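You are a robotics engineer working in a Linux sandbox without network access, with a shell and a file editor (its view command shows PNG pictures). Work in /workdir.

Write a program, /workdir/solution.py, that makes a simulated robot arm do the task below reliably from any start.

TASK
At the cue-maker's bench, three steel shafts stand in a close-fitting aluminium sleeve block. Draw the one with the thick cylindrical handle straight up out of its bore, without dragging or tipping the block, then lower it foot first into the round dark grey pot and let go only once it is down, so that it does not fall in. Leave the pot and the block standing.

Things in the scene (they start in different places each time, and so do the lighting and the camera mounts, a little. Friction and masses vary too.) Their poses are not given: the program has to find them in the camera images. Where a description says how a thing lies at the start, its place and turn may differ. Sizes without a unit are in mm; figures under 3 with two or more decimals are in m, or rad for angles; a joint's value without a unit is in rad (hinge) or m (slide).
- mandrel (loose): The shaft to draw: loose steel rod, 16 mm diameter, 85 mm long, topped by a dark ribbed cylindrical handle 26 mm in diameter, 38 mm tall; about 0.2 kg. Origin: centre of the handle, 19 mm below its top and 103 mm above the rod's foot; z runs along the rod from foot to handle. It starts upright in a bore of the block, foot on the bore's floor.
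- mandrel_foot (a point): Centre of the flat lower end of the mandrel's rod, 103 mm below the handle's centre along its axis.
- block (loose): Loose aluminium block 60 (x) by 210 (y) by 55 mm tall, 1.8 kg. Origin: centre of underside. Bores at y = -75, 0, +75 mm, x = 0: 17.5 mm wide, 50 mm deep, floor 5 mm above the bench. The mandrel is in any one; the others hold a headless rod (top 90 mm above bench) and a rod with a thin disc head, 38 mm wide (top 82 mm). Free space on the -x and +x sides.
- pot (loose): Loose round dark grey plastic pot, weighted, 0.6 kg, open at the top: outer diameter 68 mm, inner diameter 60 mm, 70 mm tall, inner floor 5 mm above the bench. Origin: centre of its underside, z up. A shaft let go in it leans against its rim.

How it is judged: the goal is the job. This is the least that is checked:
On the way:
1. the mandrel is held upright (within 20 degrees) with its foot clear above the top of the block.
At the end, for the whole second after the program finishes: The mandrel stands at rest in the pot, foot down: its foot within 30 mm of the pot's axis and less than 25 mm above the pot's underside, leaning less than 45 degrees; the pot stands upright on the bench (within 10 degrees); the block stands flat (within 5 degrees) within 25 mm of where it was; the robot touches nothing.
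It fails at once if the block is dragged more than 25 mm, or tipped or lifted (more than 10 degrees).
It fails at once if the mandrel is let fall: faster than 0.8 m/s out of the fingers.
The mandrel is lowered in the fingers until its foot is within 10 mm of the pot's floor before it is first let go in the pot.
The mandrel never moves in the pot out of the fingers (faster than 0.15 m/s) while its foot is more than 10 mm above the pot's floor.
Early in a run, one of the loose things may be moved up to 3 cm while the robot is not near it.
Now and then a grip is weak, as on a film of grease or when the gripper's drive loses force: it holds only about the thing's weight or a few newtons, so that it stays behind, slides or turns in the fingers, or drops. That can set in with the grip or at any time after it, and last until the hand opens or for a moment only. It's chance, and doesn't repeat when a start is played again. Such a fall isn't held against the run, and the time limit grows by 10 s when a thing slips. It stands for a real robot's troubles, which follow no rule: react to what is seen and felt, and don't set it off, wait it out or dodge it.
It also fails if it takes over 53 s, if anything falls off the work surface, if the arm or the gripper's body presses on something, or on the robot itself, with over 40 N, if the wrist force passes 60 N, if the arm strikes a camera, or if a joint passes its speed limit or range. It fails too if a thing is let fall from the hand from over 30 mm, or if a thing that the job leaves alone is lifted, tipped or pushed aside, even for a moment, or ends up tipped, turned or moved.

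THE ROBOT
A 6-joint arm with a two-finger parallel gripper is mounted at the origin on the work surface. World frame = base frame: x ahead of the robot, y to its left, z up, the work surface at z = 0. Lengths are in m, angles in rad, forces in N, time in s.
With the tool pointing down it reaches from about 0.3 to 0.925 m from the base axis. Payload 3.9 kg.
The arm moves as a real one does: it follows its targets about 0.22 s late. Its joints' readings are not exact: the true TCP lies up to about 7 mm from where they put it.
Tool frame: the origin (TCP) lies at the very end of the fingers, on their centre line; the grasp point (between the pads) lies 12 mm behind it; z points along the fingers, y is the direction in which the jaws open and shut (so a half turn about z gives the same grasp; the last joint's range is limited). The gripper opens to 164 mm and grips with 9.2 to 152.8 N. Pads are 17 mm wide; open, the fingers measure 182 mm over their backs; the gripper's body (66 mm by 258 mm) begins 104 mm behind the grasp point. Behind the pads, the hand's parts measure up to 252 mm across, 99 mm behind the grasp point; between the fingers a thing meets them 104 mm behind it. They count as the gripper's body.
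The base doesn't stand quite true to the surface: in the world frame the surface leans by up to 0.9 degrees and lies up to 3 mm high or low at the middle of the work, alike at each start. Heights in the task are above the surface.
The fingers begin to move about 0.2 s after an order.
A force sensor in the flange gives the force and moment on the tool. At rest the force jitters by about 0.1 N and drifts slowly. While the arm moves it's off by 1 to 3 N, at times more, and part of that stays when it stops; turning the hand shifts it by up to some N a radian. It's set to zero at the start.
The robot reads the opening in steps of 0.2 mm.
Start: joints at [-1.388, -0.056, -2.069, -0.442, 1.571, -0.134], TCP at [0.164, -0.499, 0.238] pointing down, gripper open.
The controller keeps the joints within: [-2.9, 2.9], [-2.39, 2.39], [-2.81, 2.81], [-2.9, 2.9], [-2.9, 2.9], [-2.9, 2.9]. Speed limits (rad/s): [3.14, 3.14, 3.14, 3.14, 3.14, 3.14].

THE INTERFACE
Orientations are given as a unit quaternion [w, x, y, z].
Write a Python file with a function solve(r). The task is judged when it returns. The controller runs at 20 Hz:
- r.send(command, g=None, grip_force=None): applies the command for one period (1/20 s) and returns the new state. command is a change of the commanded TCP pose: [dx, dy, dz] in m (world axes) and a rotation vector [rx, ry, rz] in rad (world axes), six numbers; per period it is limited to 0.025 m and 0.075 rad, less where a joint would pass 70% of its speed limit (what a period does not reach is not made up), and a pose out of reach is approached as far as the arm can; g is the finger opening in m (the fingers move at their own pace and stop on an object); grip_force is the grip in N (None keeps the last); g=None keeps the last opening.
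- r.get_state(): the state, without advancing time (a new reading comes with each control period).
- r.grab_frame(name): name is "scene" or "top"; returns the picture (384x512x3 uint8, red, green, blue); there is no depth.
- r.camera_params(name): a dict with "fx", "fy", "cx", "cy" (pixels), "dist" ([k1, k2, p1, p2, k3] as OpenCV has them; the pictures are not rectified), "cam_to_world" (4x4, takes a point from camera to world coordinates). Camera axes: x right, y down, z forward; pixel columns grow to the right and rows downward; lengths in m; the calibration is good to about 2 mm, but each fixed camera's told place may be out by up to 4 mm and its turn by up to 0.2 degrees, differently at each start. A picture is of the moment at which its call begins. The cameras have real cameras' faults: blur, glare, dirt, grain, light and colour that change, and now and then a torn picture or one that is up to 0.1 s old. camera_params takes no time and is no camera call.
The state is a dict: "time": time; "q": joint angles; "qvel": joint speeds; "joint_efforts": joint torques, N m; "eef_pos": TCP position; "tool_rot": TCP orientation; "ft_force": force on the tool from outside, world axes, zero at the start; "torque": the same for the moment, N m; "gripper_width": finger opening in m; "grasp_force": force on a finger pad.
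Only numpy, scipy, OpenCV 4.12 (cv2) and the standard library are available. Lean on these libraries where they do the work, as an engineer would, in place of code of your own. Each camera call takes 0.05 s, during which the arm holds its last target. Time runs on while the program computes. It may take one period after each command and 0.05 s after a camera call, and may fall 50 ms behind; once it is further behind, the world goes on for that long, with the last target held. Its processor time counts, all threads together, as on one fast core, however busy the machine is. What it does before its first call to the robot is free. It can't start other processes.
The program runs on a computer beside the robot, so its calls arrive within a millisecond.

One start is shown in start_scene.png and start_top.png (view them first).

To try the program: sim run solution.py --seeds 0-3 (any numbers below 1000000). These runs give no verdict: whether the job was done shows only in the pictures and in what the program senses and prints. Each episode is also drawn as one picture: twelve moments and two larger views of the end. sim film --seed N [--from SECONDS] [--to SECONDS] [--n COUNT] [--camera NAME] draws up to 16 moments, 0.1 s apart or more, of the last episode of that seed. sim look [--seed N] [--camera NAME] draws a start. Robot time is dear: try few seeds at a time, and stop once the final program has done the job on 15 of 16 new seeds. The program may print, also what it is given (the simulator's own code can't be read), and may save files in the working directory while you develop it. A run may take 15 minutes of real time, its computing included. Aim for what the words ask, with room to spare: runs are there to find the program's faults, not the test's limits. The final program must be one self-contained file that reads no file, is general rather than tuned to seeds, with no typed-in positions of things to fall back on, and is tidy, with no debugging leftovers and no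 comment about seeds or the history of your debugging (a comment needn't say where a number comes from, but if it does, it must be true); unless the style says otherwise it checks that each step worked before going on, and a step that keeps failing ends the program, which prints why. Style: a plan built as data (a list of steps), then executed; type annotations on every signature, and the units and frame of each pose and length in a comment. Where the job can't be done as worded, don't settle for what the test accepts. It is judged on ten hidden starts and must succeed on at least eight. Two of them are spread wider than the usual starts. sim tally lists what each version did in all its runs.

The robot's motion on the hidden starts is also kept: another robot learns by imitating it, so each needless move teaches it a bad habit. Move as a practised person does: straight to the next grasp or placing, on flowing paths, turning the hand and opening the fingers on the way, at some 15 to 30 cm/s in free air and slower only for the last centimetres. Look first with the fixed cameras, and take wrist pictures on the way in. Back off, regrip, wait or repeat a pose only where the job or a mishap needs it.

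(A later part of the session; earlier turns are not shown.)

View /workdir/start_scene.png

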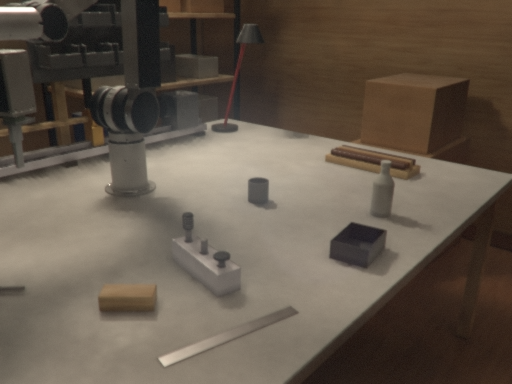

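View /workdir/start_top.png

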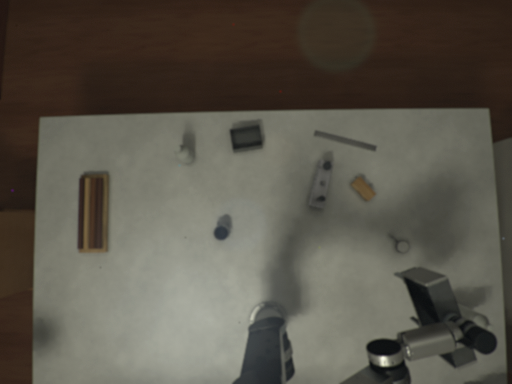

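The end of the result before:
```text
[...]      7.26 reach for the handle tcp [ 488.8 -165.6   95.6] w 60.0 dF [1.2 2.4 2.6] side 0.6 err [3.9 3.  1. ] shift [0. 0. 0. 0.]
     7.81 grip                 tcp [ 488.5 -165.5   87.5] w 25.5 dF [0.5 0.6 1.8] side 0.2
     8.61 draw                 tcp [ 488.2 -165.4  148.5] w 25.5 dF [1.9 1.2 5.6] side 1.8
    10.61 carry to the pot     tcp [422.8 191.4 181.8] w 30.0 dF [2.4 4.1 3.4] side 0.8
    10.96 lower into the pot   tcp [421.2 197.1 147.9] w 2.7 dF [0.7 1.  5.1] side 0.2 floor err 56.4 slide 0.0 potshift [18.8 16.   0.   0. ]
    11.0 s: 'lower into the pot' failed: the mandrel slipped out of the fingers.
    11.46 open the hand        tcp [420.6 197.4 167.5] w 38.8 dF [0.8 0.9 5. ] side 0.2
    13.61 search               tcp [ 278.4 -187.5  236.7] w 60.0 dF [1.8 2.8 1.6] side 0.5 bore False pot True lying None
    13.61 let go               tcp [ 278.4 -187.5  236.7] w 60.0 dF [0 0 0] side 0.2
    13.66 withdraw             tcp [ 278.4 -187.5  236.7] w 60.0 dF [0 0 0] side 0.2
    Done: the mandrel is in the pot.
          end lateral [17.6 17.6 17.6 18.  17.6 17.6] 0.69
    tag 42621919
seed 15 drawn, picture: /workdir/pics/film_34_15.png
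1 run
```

```bash
cd /workdir; sed -n 1,420p solution.py
```

```bash
cd /workdir; sed -n '421,$p' solution.py; awk 'length>120{print FILENAME": "FNR": "length}' solution.py; python3 -m pyflakes solution.py 2>&1 | head
```

```text
"""Draw the handled mandrel out of the sleeve block and stand it in the pot.

Things are found by fitting their outlines to both fixed cameras. On the way
in, the hand is fitted to the same pictures, which cancels the errors of the
cameras and of the joint readings. The work is a list of steps; after a mishap
the mandrel is looked for and a new list is made for where it is.

Units are m, rad, N and s. Everything is in the world (robot base) frame unless
a comment says otherwise. A "pose" of a thing is [x, y, z, yaw]. "Seen" places
are where the cameras put them, "arm" places where the joint readings do.
"""
from __future__ import annotations

from collections import Counter
from dataclasses import dataclass, field
from functools import partial
from itertools import product
from typing import Any, Callable, Iterator, Sequence

import cv2
import numpy as np
from scipy import ndimage
from scipy.spatial.transform import Rotation

cv2.setNumThreads(1)

Array = np.ndarray
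UP = np.array([0.0, 0.0, 1.0])  # unit vector, world frame

# Sizes of the things, m, each in its own frame.
HANDLE_RADIUS, HANDLE_LENGTH = 0.013, 0.038
ROD_RADIUS = 0.008
FOOT_DROP = 0.103  # handle's centre to foot
STANDING_HEIGHT = 0.108  # handle's centre above the bench, in a bore or in the pot
BLOCK_SIZE = np.array([0.060, 0.210, 0.055])
BORE_PITCH, BORE_DEPTH = 0.075, 0.050
DISC_RADIUS, DISC_THICKNESS, DISC_TOP = 0.019, 0.008, 0.082
PLAIN_ROD_TOP = 0.090
POT_RADIUS, POT_MOUTH, POT_HEIGHT, POT_DEPTH = 0.034, 0.031, 0.070, 0.065
# Disc rod, plain rod and block centre, in bore pitches from the mandrel along the block.
LAYOUTS = ((1, 2, 1), (2, 1, 1), (1, -1, 0))

# The hand, m, tool frame.
BODY_SIZE = np.array([0.066, 0.251, 0.135])  # the housing, as it shows in the pictures
BODY_START = 0.116  # behind the TCP
PANEL_HALF_WIDTH, PANEL_START, PANEL_END = 0.120, 0.133, 0.251  # the black panel on the body's face
SENSOR_LEVER = 0.31  # force sensor to the pads
# A finger's outline, measured in the pictures: (outward from the pad's face, behind the TCP).
FINGER_CORNERS = np.array([(0.003, 0.097), (0.003, 0.066), (0.0, 0.064), (0.0, 0.0),
                           (0.0085, 0.0), (0.0145, 0.097), (0.044, 0.097)])
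FINGER_HALF_WIDTH = 0.0085
GRASP_DEPTH, LYING_DEPTH = 0.016, 0.007  # TCP past the handle's centre
OPENING, LYING_OPENING = 0.060, 0.046
EMPTY_WIDTH = 0.020  # a narrower opening has no handle in it

# The arm, m, fitted to its joint and pose readings.
WRIST_LEVER = 0.305  # TCP to the wrist, where the last two axes cross
WRIST_LINK = 0.223  # wrist to the forearm's end
WRIST_OFFSET = 0.070  # wrist to the left of the arm's plane

PERIOD, LAG = 0.05, 0.22  # s
CRUISE, DRAW_SPEED, CREEP = 0.27, 0.12, 0.013  # m/s
ACCELERATION = 0.7  # m/s^2
TURN_RATE = 0.8  # rad/s
GRIP, FIRM_GRIP = 18.0, 60.0  # N
TOUCH_FORCE, BUMP_FORCE = 2.5, 7.0  # N
REACH = (0.30, 0.925)  # m from the base axis
LAST_JOINT_RANGE = 2.4  # rad, well short of its limit
MAX_TRIES = 3
DEADLINE = 63.0  # s, with the allowance for a slip
CAMERA_WEIGHTS = {"scene": 1.0, "top": 0.15}  # in triangulation; the scene camera has the finer pixels
LYING_WEIGHTS = {"scene": 0.4, "top": 0.6}


class Mishap(Exception):
    """A step did not work; the message says why."""


# ------------------------------------------------------------------ geometry

def unit(v: Array) -> Array:
    return v / (np.linalg.norm(v, axis=-1, keepdims=True) + 1e-9)


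def level(v: Array) -> Array:
    """The horizontal part of world vectors."""
    return v * np.array([1.0, 1.0, 0.0])


def heading(yaw: Array) -> Array:
    """Horizontal unit vectors, world frame, for angles from +x (rad)."""
    return np.stack([np.cos(yaw), np.sin(yaw), np.zeros_like(yaw)], axis=-1)


def polyline(corners: Sequence[Sequence[float]] | Array, pieces: Sequence[int]) -> Array:
    """The corners joined up, each leg cut into so many pieces."""
    legs = [np.linspace(a, b, n, endpoint=False) for a, b, n in zip(corners, corners[1:], pieces)]
    return np.vstack(legs + [corners[-1]])


FINGER = polyline(FINGER_CORNERS, [3, 1, 6, 2, 8, 4])
FINGERTIP = FINGER[10:15]  # its end and the last of its back
PANEL = polyline([(side * PANEL_HALF_WIDTH, back) for side, back in (
    (-1, PANEL_END), (1, PANEL_END), (1, PANEL_START), (-1, PANEL_START), (-1, PANEL_END))], [10, 5, 10, 5])


def cylinder_outline(eye: Array, centre: Array, axis: Array, radius: float, length: float) -> Array:
    """Silhouettes (..., n, 3) of cylinders, clockwise as seen from eye. World frame, m."""
    along = np.sum((eye - centre) * axis, axis=-1, keepdims=True)
    near_end = axis * np.where(along < 0, -1.0, 1.0)
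    facing = unit(eye - centre - along * axis)
    arc = np.linspace(0, np.pi, 6)
    half = np.vstack([np.c_[-np.cos(arc), -np.sin(arc), np.full(6, 0.5)],
                      [(1, 0, 0.25), (1, 0, 0), (1, 0, -0.25)]]) * (radius, radius, length)
    basis = np.stack(np.broadcast_arrays(np.cross(near_end, facing), facing, near_end), axis=-2)
    return centre[..., None, :] + np.vstack([half, -half, half[:1]]) @ basis


BOX_RIM = polyline([(1, 1, 1), (1, -1, 1), (-1, -1, 1), (-1, 1, 1), (1, 1, 1)], [8, 3, 8, 3])
BOX_SKIRT = polyline([(1, -1, 1), (1, -1, 0), (1, 1, 0), (-1, 1, 0), (-1, 1, 1)], [2, 8, 3, 2])


def box_outlines(eye: Array, base: Array, along: Array, size: Array) -> tuple[Array, Array]:
    """Top rim and visible lower edges of upright boxes; base is the underside's centre (world, m)."""
    halves = [side * np.sign(np.sum((eye - base) * side, axis=-1, keepdims=True)) * span / 2
              for side, span in ((np.cross(along, UP), size[0]), (along, size[1]))]
    basis = np.stack(np.broadcast_arrays(*halves, UP * size[2]), axis=-2)
    return base[..., None, :] + BOX_RIM @ basis, base[..., None, :] + BOX_SKIRT @ basis


# -------------------------------------------------------------------- vision

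class Camera:
    """A fixed camera, as a pinhole once its pictures are undistorted."""

    def __init__(self, name: str, params: dict[str, Any]) -> None:
        lens = np.array([[params["fx"], 0, params["cx"]], [0, params["fy"], params["cy"]], [0, 0, 1.0]])
        to_world = np.asarray(params["cam_to_world"])
        self.name = name
        self.eye = to_world[:3, 3]  # world frame, m
        self.matrix = lens @ np.linalg.inv(to_world)[:3]
        self.maps = cv2.initUndistortRectifyMap(lens, np.asarray(params["dist"]), None, lens,
                                                (512, 384), cv2.CV_32FC1)

    def project(self, points: Array) -> Array:
        """World points (m) to pixels."""
        pixels = cv2.perspectiveTransform(points.reshape(1, -1, 3).astype(np.float32), self.matrix)
        return pixels.reshape(*points.shape[:-1], 2)


class View:
    """The gradients of log brightness in a picture, or in the median of several."""

    def __init__(self, camera: Camera, pictures: Sequence[Array]) -> None:
        logs = [np.log(cv2.cvtColor(p, cv2.COLOR_RGB2GRAY).astype(np.float32) + 10) for p in pictures]
        image = np.median([g - g.mean() for g in logs], axis=0) if len(logs) > 1 else logs[0]
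        image = cv2.remap(image, *camera.maps, cv2.INTER_LINEAR, borderMode=cv2.BORDER_REPLICATE)
        image = cv2.GaussianBlur(image, (0, 0), 0.7)
        self.camera, self.eye = camera, camera.eye
        self.gradient = cv2.merge([cv2.Sobel(image, -1, 1, 0, scale=1 / 8),
                                   cv2.Sobel(image, -1, 0, 1, scale=1 / 8)])

    def _steps(self, outline: Array, faint: float) -> tuple[Array, Array]:
        """Outward brightening (-1..1) across each piece of the outlines, and its share of the length."""
        pixels = self.camera.project(outline)
        piece = np.diff(pixels, axis=-2)
        middle = pixels[..., :-1, :] + piece / 2
        slope = cv2.remap(self.gradient, middle.reshape(-1, *middle.shape[-2:]), None,
                          cv2.INTER_LINEAR).reshape(middle.shape)
        length = np.hypot(piece[..., 0], piece[..., 1]) + 1e-6
        across = (slope[..., 0] * piece[..., 1] - slope[..., 1] * piece[..., 0]) / length
        strength = np.hypot(slope[..., 0], slope[..., 1])
        step = 0.85 * across / (strength + faint) + 0.15 * across / (strength + 0.15) * 1.5
        return step, length / length.sum(axis=-1, keepdims=True)

    def dark_inside(self, outline: Array) -> Array:
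        """How well clockwise outlines (world, m) enclose something dark, -1..1."""
        step, share = self._steps(outline, 0.04)
        return np.sum(step * share, axis=-1)

    def on_edges(self, outline: Array) -> Array:
        """How well outlines (world, m) run along edges of either sign, 0..1."""
        step, share = self._steps(outline, 0.012)
        return np.sum(step * step * share, axis=-1)


Score = Callable[[View, Array], Array]


def pot_score(view: View, pose: Array) -> Array:
    """pose: the centre of the pot's underside. From above, its dark mouth shows better than its wall."""
    base = pose[..., :3]
    wall = cylinder_outline(view.eye, base + UP * POT_HEIGHT / 2, UP, POT_RADIUS, POT_HEIGHT)
    mouth = base[..., None, :] + UP * POT_HEIGHT + POT_MOUTH * heading(np.linspace(2 * np.pi, 0, 17))
    steepness = 0.8 * unit(base - view.eye)[..., 2] ** 2
    return (1 - steepness) * view.dark_inside(wall) + steepness * view.dark_inside(mouth)


def handle_score(view: View, pose: Array, axis: Array = UP) -> Array:
    """pose: the handle's centre; axis: from foot to handle."""
    return view.dark_inside(cylinder_outline(view.eye, pose[..., :3], axis, HANDLE_RADIUS, HANDLE_LENGTH))


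def mandrel_score(view: View, pose: Array, axis: Array) -> Array:
    """pose: the handle's centre; axis: from foot to handle."""
    bare = FOOT_DROP - HANDLE_LENGTH / 2  # m
    rod = cylinder_outline(view.eye, pose[..., :3] - axis * (FOOT_DROP - bare / 2), axis, ROD_RADIUS, bare)
    return 0.55 * handle_score(view, pose, axis) + 0.45 * view.on_edges(rod)


def lying_axis(yaw: Array) -> Array:
    """Foot-to-handle unit vector, world frame, of a mandrel lying on the bench."""
    return unit(heading(yaw) + UP * (HANDLE_RADIUS - ROD_RADIUS) / (FOOT_DROP - HANDLE_LENGTH / 2))


def lying_score(view: View, pose: Array) -> Array:
    """pose: the handle's centre and the foot-to-handle heading."""
    return mandrel_score(view, pose, lying_axis(pose[..., 3]))


def block_score(view: View, pose: Array, layout: tuple[int, int, int]) -> Array:
    """pose: the centre of the standing mandrel's handle and the heading of the row of bores."""
    along = heading(pose[..., 3])
    disc, rod, base = (pose[..., :3] - UP * STANDING_HEIGHT + along * BORE_PITCH * n for n in layout)
    bare = PLAIN_ROD_TOP - BLOCK_SIZE[2]  # m
    disc = cylinder_outline(view.eye, disc + UP * (DISC_TOP - DISC_THICKNESS / 2), UP, DISC_RADIUS, DISC_THICKNESS)
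    rod = cylinder_outline(view.eye, rod + UP * (PLAIN_ROD_TOP - bare / 2), UP, ROD_RADIUS, bare)
    rim, skirt = box_outlines(view.eye, base, along, BLOCK_SIZE)
    return (0.28 * handle_score(view, pose) + 0.2 * view.dark_inside(disc) + 0.07 * view.on_edges(rod)
            + 0.27 * view.on_edges(rim) + 0.18 * view.on_edges(skirt))


def front_score(view: View, tcp: Array, jaw: Array, width: float, finger: Array = FINGER) -> Array:
    """The fingers and the panel, pointing down and seen side on; tcp in the world frame, width in m."""
    facing = np.cross(jaw, UP)
    facing *= np.sign(facing @ (view.eye - tcp.reshape(-1, 3)[0]))
    right = np.cross(UP, facing)

    def fit(profile: Array, nearer: float) -> Array:
        """profile: (rightward, upward) from the TCP, nearer the camera by so much, m."""
        return view.dark_inside(tcp[..., None, :] + facing * nearer + profile @ np.array([right, UP]))

    finger = finger + (width / 2, 0)
    fingers = fit(finger[::-1], FINGER_HALF_WIDTH) + fit(finger * (-1, 1), FINGER_HALF_WIDTH)
    return 0.3 * fingers + 0.4 * fit(PANEL, BODY_SIZE[0] / 2)


def body_score(view: View, tcp: Array, jaw: Array) -> Array:
    """The gripper's body, pointing down and seen from above; tcp in the world frame."""
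    rim, skirt = box_outlines(view.eye, tcp + UP * BODY_START, unit(level(jaw)), BODY_SIZE)
    return 0.7 * view.on_edges(rim) + 0.3 * view.on_edges(skirt)


def best_fit(score: Callable[[Array], Array], start: Array, strides: Array,
             counts: Sequence[int], levels: int = 3) -> tuple[Array, float]:
    """Search start +- counts * strides (one row per direction), then ever finer about the best."""
    for _ in range(levels):
        grid = np.stack(np.meshgrid(*[np.arange(-n, n + 1) for n in counts]), axis=-1)
        trials = start + grid.reshape(-1, len(counts)) @ strides
        scores = score(trials)
        start, strides, counts = trials[np.argmax(scores)], strides / 3, [min(n, 2) for n in counts]
    return start, float(scores.max())


def bench_axes(view: View, point: Array) -> Array:
    """Two level unit steps at a point (world), sideways and away, stretched to look equally long."""
    ray = unit(point - view.eye)
    away = unit(level(ray) + (1e-6, 0, 0))
    return np.array([np.cross(away, UP), away / abs(ray[2])])


def fit_on_bench(view: View, score: Score, pose: Array, span: float,
                 turns: int = 0, levels: int = 3) -> tuple[Array, float]:
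    """Best pose at the same height, within span (m) across the view and so many 4 degree turns."""
    stride = 0.003  # m
    strides = np.diag([0, 0, 0, np.radians(4)])[[0, 1, 3]]
    strides[:2, :3] = bench_axes(view, pose[:3]) * stride
    count = round(span / stride)
    return best_fit(partial(score, view), pose, strides, (count, count, turns), levels)


def triangulate(points: dict[str, Array], rays: dict[str, Array]) -> Array:
    """The point (world, m) nearest each camera's line through its point along its unit ray."""
    across = {name: CAMERA_WEIGHTS[name] * (np.eye(3) - np.outer(ray, ray)) for name, ray in rays.items()}
    return np.linalg.solve(sum(across.values()), sum(across[name] @ points[name] for name in across))


class Thing:
    """A thing fitted in both cameras, and followed afterwards in case it is moved."""

    def __init__(self, views: Sequence[View], score: Score, pose: Array, turns: int = 0) -> None:
        fits = {v.camera.name: fit_on_bench(v, score, pose, 0.021, turns) for v in views}
        points = {name: fit[0][:3] for name, fit in fits.items()}
        rays = {v.camera.name: unit(points[v.camera.name] - v.eye) for v in views}
        self.score, self.turns, self.fits = score, turns, fits
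        self.origin = triangulate(points, rays)  # seen, m
        miss = sum(np.linalg.norm(np.cross(self.origin - points[n], rays[n])) for n in rays)  # m
        self.quality = np.mean([fit[1] for fit in fits.values()]) - 15 * max(0.0, miss - 0.012)
        self.shifts = [np.zeros(4)] * 3  # changes of pose, the latest last

    @property
    def shift(self) -> Array:
        return np.median(self.shifts[-3:], axis=0)

    @property
    def place(self) -> Array:
        """Where it is seen now, world frame, m."""
        return self.origin + self.shift[:3]

    @property
    def in_doubt(self) -> bool:
        """Whether the last picture showed a move that no other has confirmed."""
        return bool(np.linalg.norm((self.shifts[-1] - self.shift)[:3]) > 0.004)

    def track(self, view: View) -> None:
        """Note any move. A view in which the thing is hidden is ignored."""
        pose, first_score = self.fits[view.camera.name]
        unmoved_score = self.score(view, pose + self.shift)
        if unmoved_score > 0.88 * first_score:
            self.shifts.append(self.shift)
            return
        moved, score = fit_on_bench(view, self.score, pose + self.shift, 0.035, 2 * self.turns)
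        if score > max(0.78 * first_score, unmoved_score + 0.08):
            self.shifts.append(moved - pose)


class Pot(Thing):
    """The pot; its place is the centre of its underside."""

    def __init__(self, views: Sequence[View], pose: Array) -> None:
        super().__init__(views, pot_score, pose)

    def distance(self, points: Array) -> Array:
        """How far seen points (m) are from it, m."""
        local = points - self.place
        return np.maximum(np.linalg.norm(level(local), axis=-1) - POT_RADIUS, local[..., 2] - POT_HEIGHT)


class Block(Thing):
    """The block with its three shafts; its place is the centre of the standing mandrel's handle."""

    def __init__(self, views: Sequence[View], pose: Array, layout: tuple[int, int, int]) -> None:
        super().__init__(views, partial(block_score, layout=layout), pose, turns=1)
        self.layout = layout

    def distance(self, points: Array) -> Array:
        """How far seen points (m) are from a box round the block and the other two shafts, m."""
        along = heading(self.fits["top"][0][3] + self.shift[3])
        base = self.place - UP * STANDING_HEIGHT + along * BORE_PITCH * self.layout[2]
        local = (points - base) @ np.array([np.cross(along, UP), along, UP]).T
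        return np.max(np.abs(local) - (BLOCK_SIZE[0] / 2, BLOCK_SIZE[1] / 2, PLAIN_ROD_TOP), axis=-1)


def likely_places(views: Sequence[View], score: Score, height: float, stride: float, count: int) -> Array:
    """The poses within reach, at a height (m), that score best in both views together."""
    poses = np.stack(np.meshgrid(np.arange(0.1, REACH[1], stride), np.arange(-0.75, 0.75, stride),
                                 [height], [0.0]), axis=-1)[:, :, 0, 0]
    radius = np.hypot(poses[..., 0], poses[..., 1])
    reachable = (radius > REACH[0] - 0.05) & (radius < REACH[1])
    nearby = np.stack(np.meshgrid(np.arange(-5, 6), np.arange(-5, 6)), axis=-1) * stride
    total = np.zeros(radius.shape)
    for view in views:
        scores = np.zeros(radius.shape)
        scores[reachable] = score(view, poses[reachable])
        to_view = np.linalg.inv(bench_axes(view, poses[reachable].mean(axis=0)[:3])[:, :2])
        leeway = np.linalg.norm(nearby @ to_view, axis=-1) <= 0.013  # the cameras disagree this much, m
        total += ndimage.gaussian_filter(ndimage.maximum_filter(scores, footprint=leeway), 0.8)
    peaks = reachable & (total == ndimage.maximum_filter(total, 7))
    return poses[peaks][np.argsort(-total[peaks])[:count]]


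def find_pot(views: Sequence[View]) -> Pot:
    pots = [Pot(views, pose) for pose in likely_places(views, pot_score, 0.0, 0.009, 4)]
    return max(pots, key=lambda pot: pot.quality)


def find_block(views: Sequence[View]) -> Block:
    """Try every heading and order of shafts about each likely handle, and refine the best."""
    spins = np.outer(np.radians(np.arange(0, 360, 3)), (0, 0, 0, 1))
    guesses = []
    for pose in likely_places(views, handle_score, STANDING_HEIGHT, 0.007, 10):
        anchors = [fit_on_bench(view, handle_score, pose, 0.014, levels=2)[0] for view in views]
        for layout in LAYOUTS:
            scores = sum(block_score(view, anchor + spins, layout) for view, anchor in zip(views, anchors))
            guesses.append((scores.max(), pose + spins[np.argmax(scores)], layout))
    guesses.sort(key=lambda guess: -guess[0])
    blocks = [Block(views, pose, layout) for _, pose, layout in guesses[:4]]
    return max(blocks, key=lambda block: block.quality)


def find_lying(views: Sequence[View], first_views: Sequence[View], block: Block, pot: Pot) -> tuple[Array, float]:
    """Seen pose and quality of the mandrel on its side; what the first pictures showed doesn't count.

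    The bench's height and each camera's error are interpolated between the block and the pot.
    """
    first = {view.camera.name: view for view in first_views}
    span = level(pot.origin - block.origin)

    def between(at_block: Array, at_pot: Array, pose: Array) -> Array:
        share = np.clip((pose[..., :3] - block.origin) @ span / (span @ span), 0, 1)[..., None]
        return pose + np.r_[at_block, 0] * (1 - share) + np.r_[at_pot, 0] * share

    rises = UP * (block.origin[2] - STANDING_HEIGHT), UP * pot.origin[2]  # of the bench, m

    def novelty(score: Score, view: View, pose: Array) -> Array:
        name = view.camera.name
        errors = (thing.fits[name][0][:3] - thing.origin + rise for thing, rise in zip((block, pot), rises))
        shown = between(*errors, pose)
        with_pot = pot.shift * (pot.distance(pose[..., :3]) < 0.05)[..., None]
        return score(view, shown) - 0.6 * np.maximum(score(first[name], shown - with_pot), 0)

    def any_handle(view: View, pose: Array) -> Array:
        return np.max([handle_score(view, pose, axis) for axis in heading(np.radians([0.0, 60.0, 120.0]))], axis=0)

    def both_views(pose: Array) -> Array:
        spine = pose[:, :3] - np.linspace(0, FOOT_DROP, 5)[:, None, None] * lying_axis(pose[:, 3])
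        impossible = np.minimum(pot.distance(spine), block.distance(spine)).min(axis=0) < 0
        return sum(LYING_WEIGHTS[v.camera.name] * novelty(lying_score, v, pose) for v in views) - impossible

    strides = np.diag([0.005, 0.005, 0, np.radians(9)])[[0, 1, 3]]
```

```text
    fits = [best_fit(both_views, pose, strides, (3, 3, 20))
            for pose in likely_places(views, partial(novelty, any_handle), HANDLE_RADIUS, 0.009, 5)]
    pose, quality = max(fits, key=lambda fit: fit[1])
    return between(*rises, pose), quality


# -------------------------------------------------------------------- motion

def tool_rotation(attitude: Array) -> Rotation:
    """attitude: [yaw, tilt], rad. Yaw is the heading of tool x; tilt leans the wrist that way."""
    return Rotation.from_euler("ZYX", [attitude[0], attitude[1], np.pi])


def base_swing(wrist: Array) -> float:
    """The first joint's angle (rad) for a place of the wrist (world, m)."""
    return np.arctan2(wrist[1], wrist[0]) - np.arcsin(WRIST_OFFSET / max(np.hypot(*wrist[:2]), WRIST_OFFSET))


def feasible(tcp: Array, attitude: Array) -> bool:
    """Whether the arm takes a pose (world, m; rad) with ease, the forearm's end well above the bench."""
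    tool = tool_rotation(attitude).apply((0, 0, 1))
    wrist = tcp - tool * WRIST_LEVER
    swing = base_swing(wrist)
    link = np.cross(tool, heading(swing + np.pi / 2))  # vanishes where the wrist is singular
    forearm_end = wrist - unit(link) * WRIST_LINK
    out, height = forearm_end @ heading(swing), forearm_end[2]  # m
    return bool(np.linalg.norm(link) > 0.33 and height > 0.21 and 0.15 < out < 0.72
                and abs(swing - attitude[0]) < LAST_JOINT_RANGE)


def rounded_path(points: Sequence[Array], blend: float) -> Array:
    """Close-set points along a polyline, each corner rounded from up to blend (m) before it."""
    t = np.linspace(0, 1, 25)[:, None]
    path = [points[0]]
    for i in range(1, len(points) - 1):
        corner, ends = points[i], []
        for j in (i - 1, i + 1):
            leg = points[j] - corner
            room = np.linalg.norm(leg) * (1.0 if j in (0, len(points) - 1) else 0.5)
            ends.append(corner + unit(leg) * min(room, blend + 2 * np.linalg.norm(level(unit(leg))) * blend))
        path.extend((1 - t) ** 2 * ends[0] + 2 * t * (1 - t) * corner + t ** 2 * ends[1])
    path = np.array(path + [points[-1]])
    run = np.r_[0, np.cumsum(np.linalg.norm(np.diff(path, axis=0), axis=1))]
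    marks = np.linspace(0, run[-1], max(3, int(run[-1] / 0.002)))
    return np.stack([np.interp(marks, run, column) for column in path.T], axis=-1)


class Arm:
    """The commanded hand. Its places are arm places: world frame as the joint readings have it, m."""

    def __init__(self, robot: Any) -> None:
        self.robot = robot
        self.state = robot.get_state()
        self.target = self.tcp.copy()
        tool_x = Rotation.from_quat(self.state["tool_rot"], scalar_first=True).apply((1, 0, 0))
        self.attitude = np.array([np.arctan2(tool_x[1], tool_x[0]), 0.0])
        self.speed = 0.0  # along the path, m/s
        self.trim = np.zeros(3)  # sidestep wanted from the path being followed, m
        self.opening: float | None = None  # m
        self.grip_force = GRIP
        self.history: list[dict[str, Any]] = [self.state]

    @property
    def tcp(self) -> Array:
        return np.asarray(self.state["eef_pos"])

    @property
    def width(self) -> float:
        return self.state["gripper_width"]

    def usual(self, key: str, count: int = 8) -> Array:
        """The median of a sensor's last readings, leaving out the two newest."""
        return np.median([state[key] for state in self.history[-count - 2:-2] or self.history], axis=0)

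    def send(self, target: Array | None = None, attitude: Array | None = None) -> None:
        """One period towards a target (m) and attitude (rad); None holds the last one."""
        move = np.zeros(3) if target is None else target - self.target
        turn = np.zeros(2) if attitude is None else attitude - self.attitude
        move *= min(1.0, 0.024 / (np.linalg.norm(move) + 1e-9))
        turn *= min(1.0, 0.07 / (np.linalg.norm(turn) + 1e-9))
        rotation = tool_rotation(self.attitude + turn) * tool_rotation(self.attitude).inv()
        self.state = self.robot.send(np.r_[move, rotation.as_rotvec()], self.opening, self.grip_force)
        self.target, self.attitude = self.target + move, self.attitude + turn
        self.history.append(self.state)

    def stop(self, relief: float, periods: int) -> None:
        """End a vertical move relief (m) above where the lagging hand has got to, and let it settle."""
        place, self.speed = level(self.target) + UP * (self.tcp[2] + relief), 0.0
        for _ in range(periods):
            self.send(place)

    def wait_for(self, done: Callable[[], bool], seconds: float) -> bool:
        """Hold still until done, or for so long at most."""
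        self.speed = 0.0
        for _ in range(round(seconds / PERIOD)):
            if done():
                break
            self.send()
        return done()

    def follow(self, points: Sequence[Array], speed: float, end_speed: float = 0.0, blend: float = 0.04,
               attitude: Array | None = None, turning: tuple[float, float] = (0.0, 0.8),
               braking: float = ACCELERATION) -> Iterator[float]:
        """Flow from the present target through points (m), yielding the length left each period.

        The hand turns to attitude over the share of the path given by turning. Between
        periods the caller may take a picture, change trim or stop.
        """
        path = rounded_path([self.target, *points], blend)
        chords = np.diff(path, axis=0)
        run = np.r_[0, np.cumsum(np.linalg.norm(chords, axis=1) + 1e-9)]
        turn = np.zeros(2) if attitude is None else attitude - self.attitude
        share = np.clip((run / run[-1] - turning[0]) / (turning[1] - turning[0]), 0, 1)
        attitudes = self.attitude + np.outer(share * share * (3 - 2 * share), turn)
        bend = np.linalg.norm(np.diff(unit(chords), axis=0), axis=1) / np.diff(run)[1:]
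        twist = np.linalg.norm(np.gradient(attitudes, run, axis=0), axis=1)
        limit = np.minimum(speed, TURN_RATE / (twist + 1e-6))
        limit[1:-1] = np.minimum(limit[1:-1], np.sqrt(ACCELERATION / (bend + 1e-6)))
        limit[-1] = end_speed or min(speed, 0.02)
        limit = np.sqrt(np.minimum.accumulate((limit ** 2 + 2 * braking * run)[::-1])[::-1] - 2 * braking * run)

        self.trim, sidestep, done = np.zeros(3), np.zeros(3), 0.0
        clock = self.robot.get_state()["time"]
        while done < run[-1] or (end_speed == 0 and np.linalg.norm(self.trim - sidestep) > 0.001):
            now = self.robot.get_state()["time"]
            span, clock = min(now - clock + PERIOD, 2 * PERIOD), now + PERIOD  # makes up for a picture
            owed = self.trim - sidestep
            sidestep += owed * min(0.6, 0.1 * span / (np.linalg.norm(owed) + 1e-9))
            held_back = np.linalg.norm(level(owed)) > 0.01 and run[-1] - done < 0.13
            wanted = CREEP if held_back else np.interp(done + self.speed * span / 2, run, limit)
            self.speed = min(wanted, self.speed + ACCELERATION * span)
            done = min(run[-1], done + self.speed * span)
            self.send(np.array([np.interp(done, run, column) for column in path.T]) + sidestep,
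                      np.array([np.interp(done, run, column) for column in attitudes.T]))
            yield run[-1] - done
        self.speed = min(self.speed, end_speed)


# --------------------------------------------------------------------- steps

@dataclass
class Job:
    """What the steps know and share."""
    arm: Arm
    cameras: dict[str, Camera]
    home: Array  # TCP at the start, arm place, m
    first_views: list[View] = field(default_factory=list)
    pot: Pot | None = None
    block: Block | None = None
    lying: Array | None = None  # seen pose of the handle, if the mandrel has fallen on the bench
    in_bore: bool = True  # the foot is known to be in its bore
    in_pot: bool = False  # the foot is known to be below the pot's rim
    set_back: bool = False  # it has been set back in its bore for a new grip
    hand_errors: dict[str, list[Array]] = field(default_factory=dict)  # seen less arm place, m, by camera
    hand_error: Array = field(default_factory=lambda: np.zeros(3))  # the same, from both cameras
    hold: Array = field(default_factory=lambda: np.zeros(3))  # handle's centre in the tool frame, m
    upright: Array = field(default_factory=lambda: np.zeros(2))  # attitude that holds it upright, rad
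    slide: float = 0.0  # how far it has slid down in the fingers, m
    free_torque: Array = field(default_factory=lambda: np.zeros(3))  # wrist moment touching nothing, N m

    @property
    def holding(self) -> bool:
        return self.arm.opening == 0 and EMPTY_WIDTH < self.arm.width < 2 * HANDLE_RADIUS + 0.005

    def tcp_for(self, handle: Array) -> Array:
        """Arm place of the TCP that puts the held, upright handle's centre at a seen place, m."""
        return handle - tool_rotation(self.upright).apply(self.hold) + UP * self.slide - self.hand_error

    def survey(self, count: int) -> list[View]:
        """Both cameras' views of a still scene, each the median of count pictures."""
        rounds = [[self.arm.robot.grab_frame(name) for name in self.cameras] for _ in range(count)]
        return [View(camera, pictures) for camera, pictures in zip(self.cameras.values(), zip(*rounds))]

    def glance(self, name: str) -> View:
        """One picture on the move, which also keeps track of the pot."""
        view = View(self.cameras[name], [self.arm.robot.grab_frame(name)])
        self.pot.track(view)
        return view


def learn_hand_error(job: Job, view: View) -> None:
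    """Fit the downward hand to a view; update how far it is seen from where the joint readings put it."""
    tcp, jaw = job.arm.tcp, tool_rotation(job.arm.attitude).apply((0, 1, 0))
    name, rays = view.camera.name, {name: unit(tcp - camera.eye) for name, camera in job.cameras.items()}
    score = (partial(front_score, view, jaw=jaw, width=job.arm.width) if name == "scene"
             else partial(body_score, view, jaw=jaw))
    across = unit(jaw - rays[name] * (rays[name] @ jaw))
    seen, quality = best_fit(score, tcp, np.array([across, np.cross(rays[name], across)]) * 0.002, (9, 9))
    if quality > 0.3:
        job.hand_errors.setdefault(name, []).append(seen - tcp)
        errors = {name: np.median(job.hand_errors.get(name, [np.zeros(3)])[-3:], axis=0) for name in rays}
        job.hand_error = triangulate(errors, rays)


def see_slide(job: Job) -> float:
    """Look how far (m) the upright mandrel has slid down in the downward fingers.

    Hand and mandrel are fitted together, and a change has to show clearly.
    """
    arm, view = job.arm, job.glance("scene")
    jaw, stride = tool_rotation(arm.attitude).apply((0, 1, 0)), 0.002  # m
    rows, slides = 19, np.arange(19) * stride
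    tcps = (arm.tcp + job.hand_error + np.arange(-15, 16)[:, None, None] * stride * jaw
            + (rows // 2 - np.arange(rows + len(slides)))[:, None] * stride * UP)
    hand = 2 * front_score(view, tcps[:, :rows], jaw, arm.width, FINGERTIP)
    mandrel = mandrel_score(view, tcps + UP * GRASP_DEPTH, UP)
    scores = np.array([np.max(hand + mandrel[:, n:n + rows]) for n in range(len(slides))])
    clear = scores.max() > scores[np.abs(slides - job.slide) < 0.005].max() + 0.07
    return float(slides[np.argmax(scores)]) if clear else job.slide


def give_way(job: Job) -> Array:
    """A small level step (m) that eases the sideways force on the downward fingers."""
    force = np.cross(UP, job.arm.state["torque"] - job.free_torque) / SENSOR_LEVER  # N
    return unit(force) * np.clip(np.linalg.norm(force) - 0.4, 0, 6) * 0.00006


def check_held(job: Job) -> None:
    """Stop if the hand is empty, so that it doesn't come down on what it has lost."""
    if not job.holding:
        job.arm.stop(0.01, 2)
        raise Mishap("the mandrel slipped out of the fingers")


def check_unbumped(job: Job) -> None:
    """Stop, and take the pressure off, if the hand has run into something."""
    arm = job.arm
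    if np.linalg.norm(arm.state["ft_force"]) - np.linalg.norm(arm.usual("ft_force")) > BUMP_FORCE:
        arm.speed, back = 0.0, np.asarray(arm.history[-3]["eef_pos"])
        for _ in range(4):
            arm.send(back)
        raise Mishap("the hand ran into something")


def over_and_down(start: Array, goal: Array, height: float) -> list[Array]:
    """Waypoints (m) from start to goal: up if need be, across at a height, and down."""
    rise = [level(start) + UP * height] if start[2] < height - 0.02 else []
    return rise + [level(goal) + UP * height, goal]


def touch_down(job: Job, height: float, margin: float, overrun: float, brisk: float, creep: float) -> bool:
    """Lower the TCP until something bears it, and tell whether anything did.

    It goes at brisk (m/s) to margin above a height, then at creep to overrun below it
    (arm place, m). Only a touch felt while creeping counts.
    """
    arm, loaded = job.arm, job.holding

    def descend(stop: float, speed: float, end_speed: float) -> bool:
        """Go down to a height (m), unless an upward push comes first."""
        if arm.target[2] > stop:
            for _ in arm.follow([level(arm.target) + UP * stop], speed, end_speed, braking=0.2):
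                if loaded:
                    check_held(job)
                if arm.state["ft_force"][2] - arm.usual("ft_force")[2] > TOUCH_FORCE:
                    return True
        return False

    if descend(height + margin, brisk, creep):
        arm.stop(0.001, 10)
    while descend(height - overrun - creep * LAG, creep, 0.0):
        free = arm.usual("ft_force")[2]
        arm.stop(0.0005, 3)
        if arm.history[-3]["ft_force"][2] - free > 0.7 * TOUCH_FORCE:  # it outlasted one reading
            return True
    return False


def look(job: Job) -> None:
    """Find the pot, the block and which shaft is the mandrel."""
    views = job.survey(3)
    pot, block = find_pot(views), find_block(views)
    if pot.quality < 0.42 or block.quality < 0.42:
        raise Mishap(f"no sure sight of the pot ({pot.quality:.2f}) and the block ({block.quality:.2f})")
    job.first_views, job.pot, job.block = views, pot, block


def reach(job: Job) -> None:
    """Bring the open fingers round the handle, side on to the scene camera so that it can centre them."""
    arm, block = job.arm, job.block
    facing = job.cameras["scene"].eye - block.place
    yaws = [yaw for yaw in np.arctan2(facing[1], facing[0]) + np.pi * np.arange(-2, 3)
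            if all(abs(base_swing(thing.place) - yaw) < LAST_JOINT_RANGE for thing in (block, job.pot))]
    yaw = min(yaws, key=lambda option: abs(option - arm.attitude[0]))
    job.upright, job.hold, job.slide = np.array([yaw, 0.0]), np.array([0, 0, -GRASP_DEPTH]), 0.0
    arm.opening, arm.grip_force = OPENING, GRIP
    goal = job.tcp_for(block.place)
    overhead = np.linalg.norm(level(goal - arm.target)) < 0.012 and np.allclose(arm.attitude, job.upright, atol=0.1)
    route = [goal] if overhead else over_and_down(arm.target, goal, goal[2] + 0.1)
    pictures, periods = 0, 0  # taken on the way in, and passed since the last
    for left in arm.follow(route, CRUISE, blend=0.05, attitude=job.upright, braking=0.15):
        check_unbumped(job)
        periods += 1
        descending = np.linalg.norm(level(arm.tcp - arm.target)) < 0.012 and left < 0.1
        if (pictures == 0 and left < 0.13) or (descending and periods >= 2 and pictures < 7):
            name = "top" if pictures in (2, 4, 6) else "scene"
            view = job.glance(name)
            if descending:
                learn_hand_error(job, view)
            if name == "scene":
                block.track(view)
                if block.in_doubt:
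                    block.track(job.glance(name))
            pictures, periods = pictures + 1, 0
            arm.trim = job.tcp_for(block.place) - goal
    if np.linalg.norm(level(arm.tcp - job.tcp_for(block.place))) > 0.012:
        raise Mishap("the fingers did not get to the handle")


def grip(job: Job) -> None:
    """Close on the handle; over the block, give way sideways so as not to push it."""
    arm = job.arm
    arm.opening, arm.speed, firm = 0.0, 0.0, 0
    for _ in range(20):
        if arm.width > 2 * HANDLE_RADIUS + 0.02:
            job.free_torque = arm.usual("torque", 3)
        arm.send(arm.target + (give_way(job) if job.in_bore else 0))
        firm += job.holding and arm.state["grasp_force"] > 0.6 * arm.grip_force
        if firm >= 2:
            return
        if arm.width < EMPTY_WIDTH:
            job.in_bore = False
            raise Mishap("the fingers closed without the handle between them")
    arm.opening = OPENING
    raise Mishap("the grip did not take hold")


def draw(job: Job) -> None:
    """Pull straight up until the foot is clear of the block; if it slides, set it back."""
    arm = job.arm
    seat, watched = arm.target[2], job.set_back  # the pictures alone call for one regrip at most
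    for _ in arm.follow([arm.target + UP * (BORE_DEPTH + 0.035)], DRAW_SPEED, DRAW_SPEED, braking=0.3):
        lift = arm.tcp[2] - seat
        job.in_bore = lift - job.slide < BORE_DEPTH
        check_held(job)
        check_unbumped(job)
        arm.trim = arm.trim + give_way(job)
        if lift > 0.014 and not watched:
            watched = True
            job.slide = see_slide(job) and see_slide(job)  # a slide has to show twice
        if job.in_bore and (job.slide > 0.006 or arm.state["grasp_force"] < 0.4 * GRIP):
            job.set_back = True
            arm.stop(0.0, 4)
            touch_down(job, seat + job.slide, 0.005, job.slide - 0.005, DRAW_SPEED / 2, 2 * CREEP)
            raise Mishap("the grip is too weak")
    job.in_bore = False


def carry(job: Job) -> None:
    """Arc over to the pot and start down, the foot still above its rim."""
    arm, pot = job.arm, job.pot
    job.in_pot = False

    def above_rim() -> Array:
        """The TCP's arm place, m."""
        return job.tcp_for(pot.place + UP * (POT_HEIGHT + FOOT_DROP + 0.005))

    goal = above_rim()
    clear = job.tcp_for(level(job.block.place) + UP * (job.block.place[2] + 0.125))[2]  # TCP height, m
    route = [level(arm.target) + UP * clear, goal + UP * 0.05, goal]
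    if arm.target[2] > clear - 0.005 or np.linalg.norm(level(goal - arm.target)) < 0.06:
        route = route[1:]
    looks = [(0.3, "top"), (0.13, "scene")]  # length of path left (m), camera
    for left in arm.follow(route, CRUISE, 0.08, attitude=job.upright, braking=0.4):
        check_held(job)
        check_unbumped(job)
        if looks and left < looks[0][0]:
            name = looks.pop(0)[1]
            if name == "scene" and job.upright[1] == 0:
                job.slide = see_slide(job)
            else:
                job.glance(name)
            if pot.in_doubt:
                job.glance(name)
            arm.trim = above_rim() - goal
    if np.linalg.norm(level(arm.target - above_rim())) > 0.006:
        raise Mishap("the mandrel is not over the pot")


def lower(job: Job) -> None:
    """Go down until the foot stands on the pot's floor."""
    arm = job.arm
    floor = job.tcp_for(job.pot.place + UP * STANDING_HEIGHT)[2]  # TCP height, m
    margin = 0.008 if job.upright[1] == 0 else 0.018  # m; a mandrel picked off the bench is held less exactly
    arm.grip_force = GRIP
    try:
        touched = touch_down(job, floor, margin, margin + 0.003 + job.slide, DRAW_SPEED, CREEP)
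    finally:
        job.in_pot = arm.tcp[2] - floor < POT_DEPTH - 0.015
    if not touched:
        raise Mishap("the foot did not meet the pot's floor")
    if arm.tcp[2] - floor + job.slide > POT_DEPTH - 0.018:
        raise Mishap("the foot met the pot's rim")


def let_go(job: Job) -> None:
    arm = job.arm
    arm.opening = OPENING
    if not arm.wait_for(lambda: arm.width > 2 * HANDLE_RADIUS + 0.008, 1.5):
        raise Mishap("the fingers did not open")


def withdraw(job: Job) -> None:
    """Rise clear of the handle and see that the mandrel has stayed in the pot."""
    arm = job.arm
    clear = job.pot.place[2] + STANDING_HEIGHT + 0.06 + 0.05 * abs(arm.attitude[1])  # TCP height, m
    if arm.target[2] < clear:
        for _ in arm.follow([level(arm.target) + UP * clear], 0.18):
            check_unbumped(job)
        arm.wait_for(lambda: arm.target[2] - arm.tcp[2] < 0.008, 0.5)
    job.in_pot = any(shows_in_pot(job, job.glance("scene")) for _ in range(3))
    if not job.in_pot:
        raise Mishap("the mandrel does not show in the pot")


# ------------------------------------------------------------------ recovery

def clearance(job: Job, tcp: Array, attitude: Array) -> float:
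    """Least distance (m) of the fingers and the body's front from the pot and the block; tcp is seen, m."""
    finger = [(x * (FINGER_HALF_WIDTH + 0.05 * back), side * (LYING_OPENING / 2 + out), -back)
              for out, back in FINGER for side in (1, -1) for x in (1, -1)]
    body = [(x * BODY_SIZE[0] / 2, y * BODY_SIZE[1], -BODY_START) for y in np.linspace(-0.5, 0.5, 11) for x in (1, -1)]
    points = tcp + tool_rotation(attitude).apply(finger + body)
    return float(min(job.pot.distance(points).min(), job.block.distance(points).min()))


def choose_regrasp(job: Job) -> tuple[Array, Array]:
    """Attitudes (rad) for taking the lying mandrel and for holding it upright over the pot.

    The hand leans over the handle's end to take it, and the other way, over the
    side it came from, to stand it up; so it never has to lie flat.
    """
    course = job.lying[3]  # foot to handle, rad
    swing = np.arccos(lying_axis(course)[2])  # rad
    back = job.block.place - job.pot.place
    options = []
    for lean, half_turns in product(np.radians([28, 20, 12]), range(-3, 4)):
        sign = (-1) ** half_turns
        take = np.array([course + half_turns * np.pi, sign * lean])
        if not feasible(job.lying[:3], take):
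            continue
        cramped = max(0.0, 0.008 - clearance(job, job.lying[:3] - UP * LYING_DEPTH, take))  # m
        for aside, turns in product(np.radians(np.arange(-50, 51, 10)), (-1, 0, 1)):
            yaw = np.arctan2(back[1], back[0]) + aside + np.pi * (sign > 0) + 2 * np.pi * turns
            stand = np.array([yaw, sign * (lean - swing)])
            effort = abs(take[0] - job.arm.attitude[0]) + abs(yaw - take[0]) + 1.5 * abs(aside)
            if feasible(job.pot.place, stand):
                options.append((effort - 12 * lean + 2000 * cramped, take, stand))
    if not options:
        raise Mishap("the mandrel lies where the hand cannot stand it up from")
    return min(options, key=lambda option: option[0])[1:]


def reach_lying(job: Job) -> None:
    """Bring the leaning fingers round the lying handle, their tips just above the bench."""
    arm = job.arm
    take, job.upright = choose_regrasp(job)
    job.hold, job.slide = np.array([0, 0, -LYING_DEPTH]), 0.0
    goal = job.lying[:3] - tool_rotation(take).apply(job.hold) - job.hand_error
    arm.opening, arm.grip_force = LYING_OPENING, FIRM_GRIP
    route = over_and_down(arm.target, goal + UP * 0.045, goal[2] + 0.15)
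    for _ in arm.follow(route, CRUISE, DRAW_SPEED / 2, attitude=take, turning=(0.0, 0.75), braking=0.2):
        check_unbumped(job)
    if not touch_down(job, goal[2], 0.005, 0.010, DRAW_SPEED / 2, 0.6 * CREEP):
        raise Mishap("the fingers did not meet the bench")
    if arm.tcp[2] > goal[2] + 0.008:
        raise Mishap("the fingers came down on something beside the mandrel")
    arm.stop(0.0015, 1)


def lift(job: Job) -> None:
    """Raise the mandrel off the bench and turn it towards the way it will be stood up."""
    arm = job.arm
    top = job.tcp_for(job.block.place + UP * 0.125)[2]  # TCP height, m
    for _ in arm.follow([level(arm.target) + UP * top], 0.18,
                        attitude=np.array([job.upright[0], 0.0]), turning=(0.45, 1.0)):
        check_held(job)
        check_unbumped(job)


def rise(job: Job) -> None:
    """Take the held mandrel straight up again and have a fresh look at the pot."""
    arm = job.arm
    for _ in arm.follow([level(arm.target) + UP * job.tcp_for(job.block.place + UP * 0.125)[2]], DRAW_SPEED):
        check_held(job)
    for name in (*job.cameras, "scene"):
        job.glance(name)


def stand_back(job: Job) -> None:
    """Move the hand towards where it started, out of the cameras' way."""
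    arm = job.arm
    way = level(job.home - arm.target)
    goal = level(arm.target) + unit(way) * min(0.42, np.linalg.norm(way)) + UP * job.home[2]
    route = [level(arm.target) + UP * goal[2], goal] if arm.target[2] < goal[2] - 0.08 else [goal]
    yaw = np.clip(arm.attitude[0], *(np.arctan2(goal[1], goal[0]) + np.array([-2.0, 2.0])))
    for _ in arm.follow(route, CRUISE, attitude=np.array([yaw, 0.0]), turning=(0.2, 1.0)):
        check_unbumped(job)
    arm.wait_for(lambda: np.linalg.norm(arm.target - arm.tcp) < 0.01, 0.5)


def shows_in_pot(job: Job, scene: View) -> bool:
    """Whether a handle stands or leans above the pot's rim, other than what was there at first."""
    start = np.r_[job.pot.place + UP * (STANDING_HEIGHT - 0.006), 0]  # seen, m, and the lean, rad
    across = unit(np.cross(start[:3] - scene.eye, UP))
    drawn_from = scene.camera.project(job.block.origin)

    def new_handle(pose: Array) -> Array:
        axis = UP * np.cos(pose[:, 3:]) + across * np.sin(pose[:, 3:])
        elsewhere = np.linalg.norm(scene.camera.project(pose[:, :3]) - drawn_from, axis=1) > 10
        before = np.maximum(handle_score(job.first_views[0], pose, axis), 0)
        return handle_score(scene, pose, axis) - before * elsewhere

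    strides = np.array([np.r_[across * 0.003, 0], np.r_[UP * 0.003, 0], (0, 0, 0, 0.2)])
    return best_fit(new_handle, start, strides, (18, 7, 3))[1] > 0.48


def shows_in_bore(job: Job, scene: View) -> bool:
    """Whether the handle stands over its bore as it did at first."""
    for _ in range(2):
        job.block.track(scene)
    pose = job.block.fits["scene"][0]
    now = fit_on_bench(scene, handle_score, pose + job.block.shift, 0.003)[1]
    return now > 0.75 * handle_score(job.first_views[0], pose)


def under_arm(job: Job, point: Array) -> bool:
    """Whether the hand may be hiding a point (world, m) from the top camera."""
    ray = job.cameras["top"].eye - point
    sight_line = point + np.outer(job.arm.tcp[2] + np.array([0.12, 0.25, 0.4]), ray / ray[2])
    return bool(np.linalg.norm(level(sight_line - job.arm.tcp), axis=1).min() < 0.15)


def search(job: Job) -> None:
    """Find out where the mandrel has come to rest: in its bore, in the pot or on the bench."""
    arm, job.lying, last = job.arm, None, None
    if job.in_bore or job.in_pot:
        return
    if np.linalg.norm(level(arm.tcp - job.block.place)) < 0.025 and shows_in_bore(job, job.glance("scene")):
        job.in_bore = True
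        return
    stand_back(job)
    while not job.in_bore:
        views = job.survey(1)
        for view in views * 2:
            job.pot.track(view)
        if shows_in_pot(job, views[0]):
            job.in_pot = True
            return
        if arm.robot.get_state()["time"] > DEADLINE:
            raise Mishap("the mandrel has not come to rest")
        pose, quality = find_lying(views, job.first_views, job.block, job.pot)
        if quality > 0.38 and not under_arm(job, pose[:3]):
            if last is not None and np.linalg.norm((pose - last)[:3]) < 0.004:
                job.lying = pose
                return
            last = pose
        elif shows_in_bore(job, views[0]):
            job.in_bore = True
        elif np.linalg.norm(level(arm.target - job.home)) > 0.02:
            stand_back(job)
        else:
            raise Mishap("the mandrel is nowhere to be seen")


# ---------------------------------------------------------------------- plan

@dataclass(frozen=True)
class Step:
    """A part of the job. Its action checks its own outcome and raises Mishap if that is bad."""
    name: str
    action: Callable[[Job], None]


FINISH = [Step("let go", let_go), Step("withdraw", withdraw)]
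PLACE = [Step("carry to the pot", carry), Step("lower into the pot", lower), *FINISH]
FROM_BORE = [Step("reach for the handle", reach), Step("grip", grip), Step("draw", draw), *PLACE]
FROM_BENCH = [Step("reach for the lying mandrel", reach_lying), Step("grip", grip), Step("lift", lift), *PLACE]
FROM_START = [Step("look", look), *FROM_BORE]
FROM_HAND = [Step("rise", rise), *PLACE]
FIND_AGAIN = [Step("open the hand", let_go), Step("search", search)]


def replan(job: Job, after: Step) -> list[Step]:
    """The steps that remain after a search, or after any step that failed."""
    if job.block is None:
        return FROM_START
    if job.holding and not job.in_bore:
        return FROM_HAND
    if after.action is search and (job.in_pot or job.in_bore or job.lying is not None):
        return FINISH if job.in_pot else FROM_BORE if job.in_bore else FROM_BENCH
    return FIND_AGAIN


def solve(r: Any) -> None:
    arm = Arm(r)
    job = Job(arm, {name: Camera(name, r.camera_params(name)) for name in CAMERA_WEIGHTS}, arm.tcp.copy())
    plan, failures = list(FROM_START), Counter()
    while plan:
        step = plan.pop(0)
        if r.get_state()["time"] > DEADLINE:
            print(f"Stopped: out of time before '{step.name}'.")
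            return
        try:
            step.action(job)
        except Mishap as mishap:
            arm.speed = 0.0
            failures[step.name] += 1
            print(f"{arm.state['time']:.1f} s: '{step.name}' failed: {mishap}.")
            if failures[step.name] >= MAX_TRIES:
                print(f"Stopped: '{step.name}' failed {MAX_TRIES} times.")
                return
            plan = list(replan(job, step))
        else:
            if step.action is search:
                plan = list(replan(job, step))
    print("Done: the mandrel is in the pot.")
```

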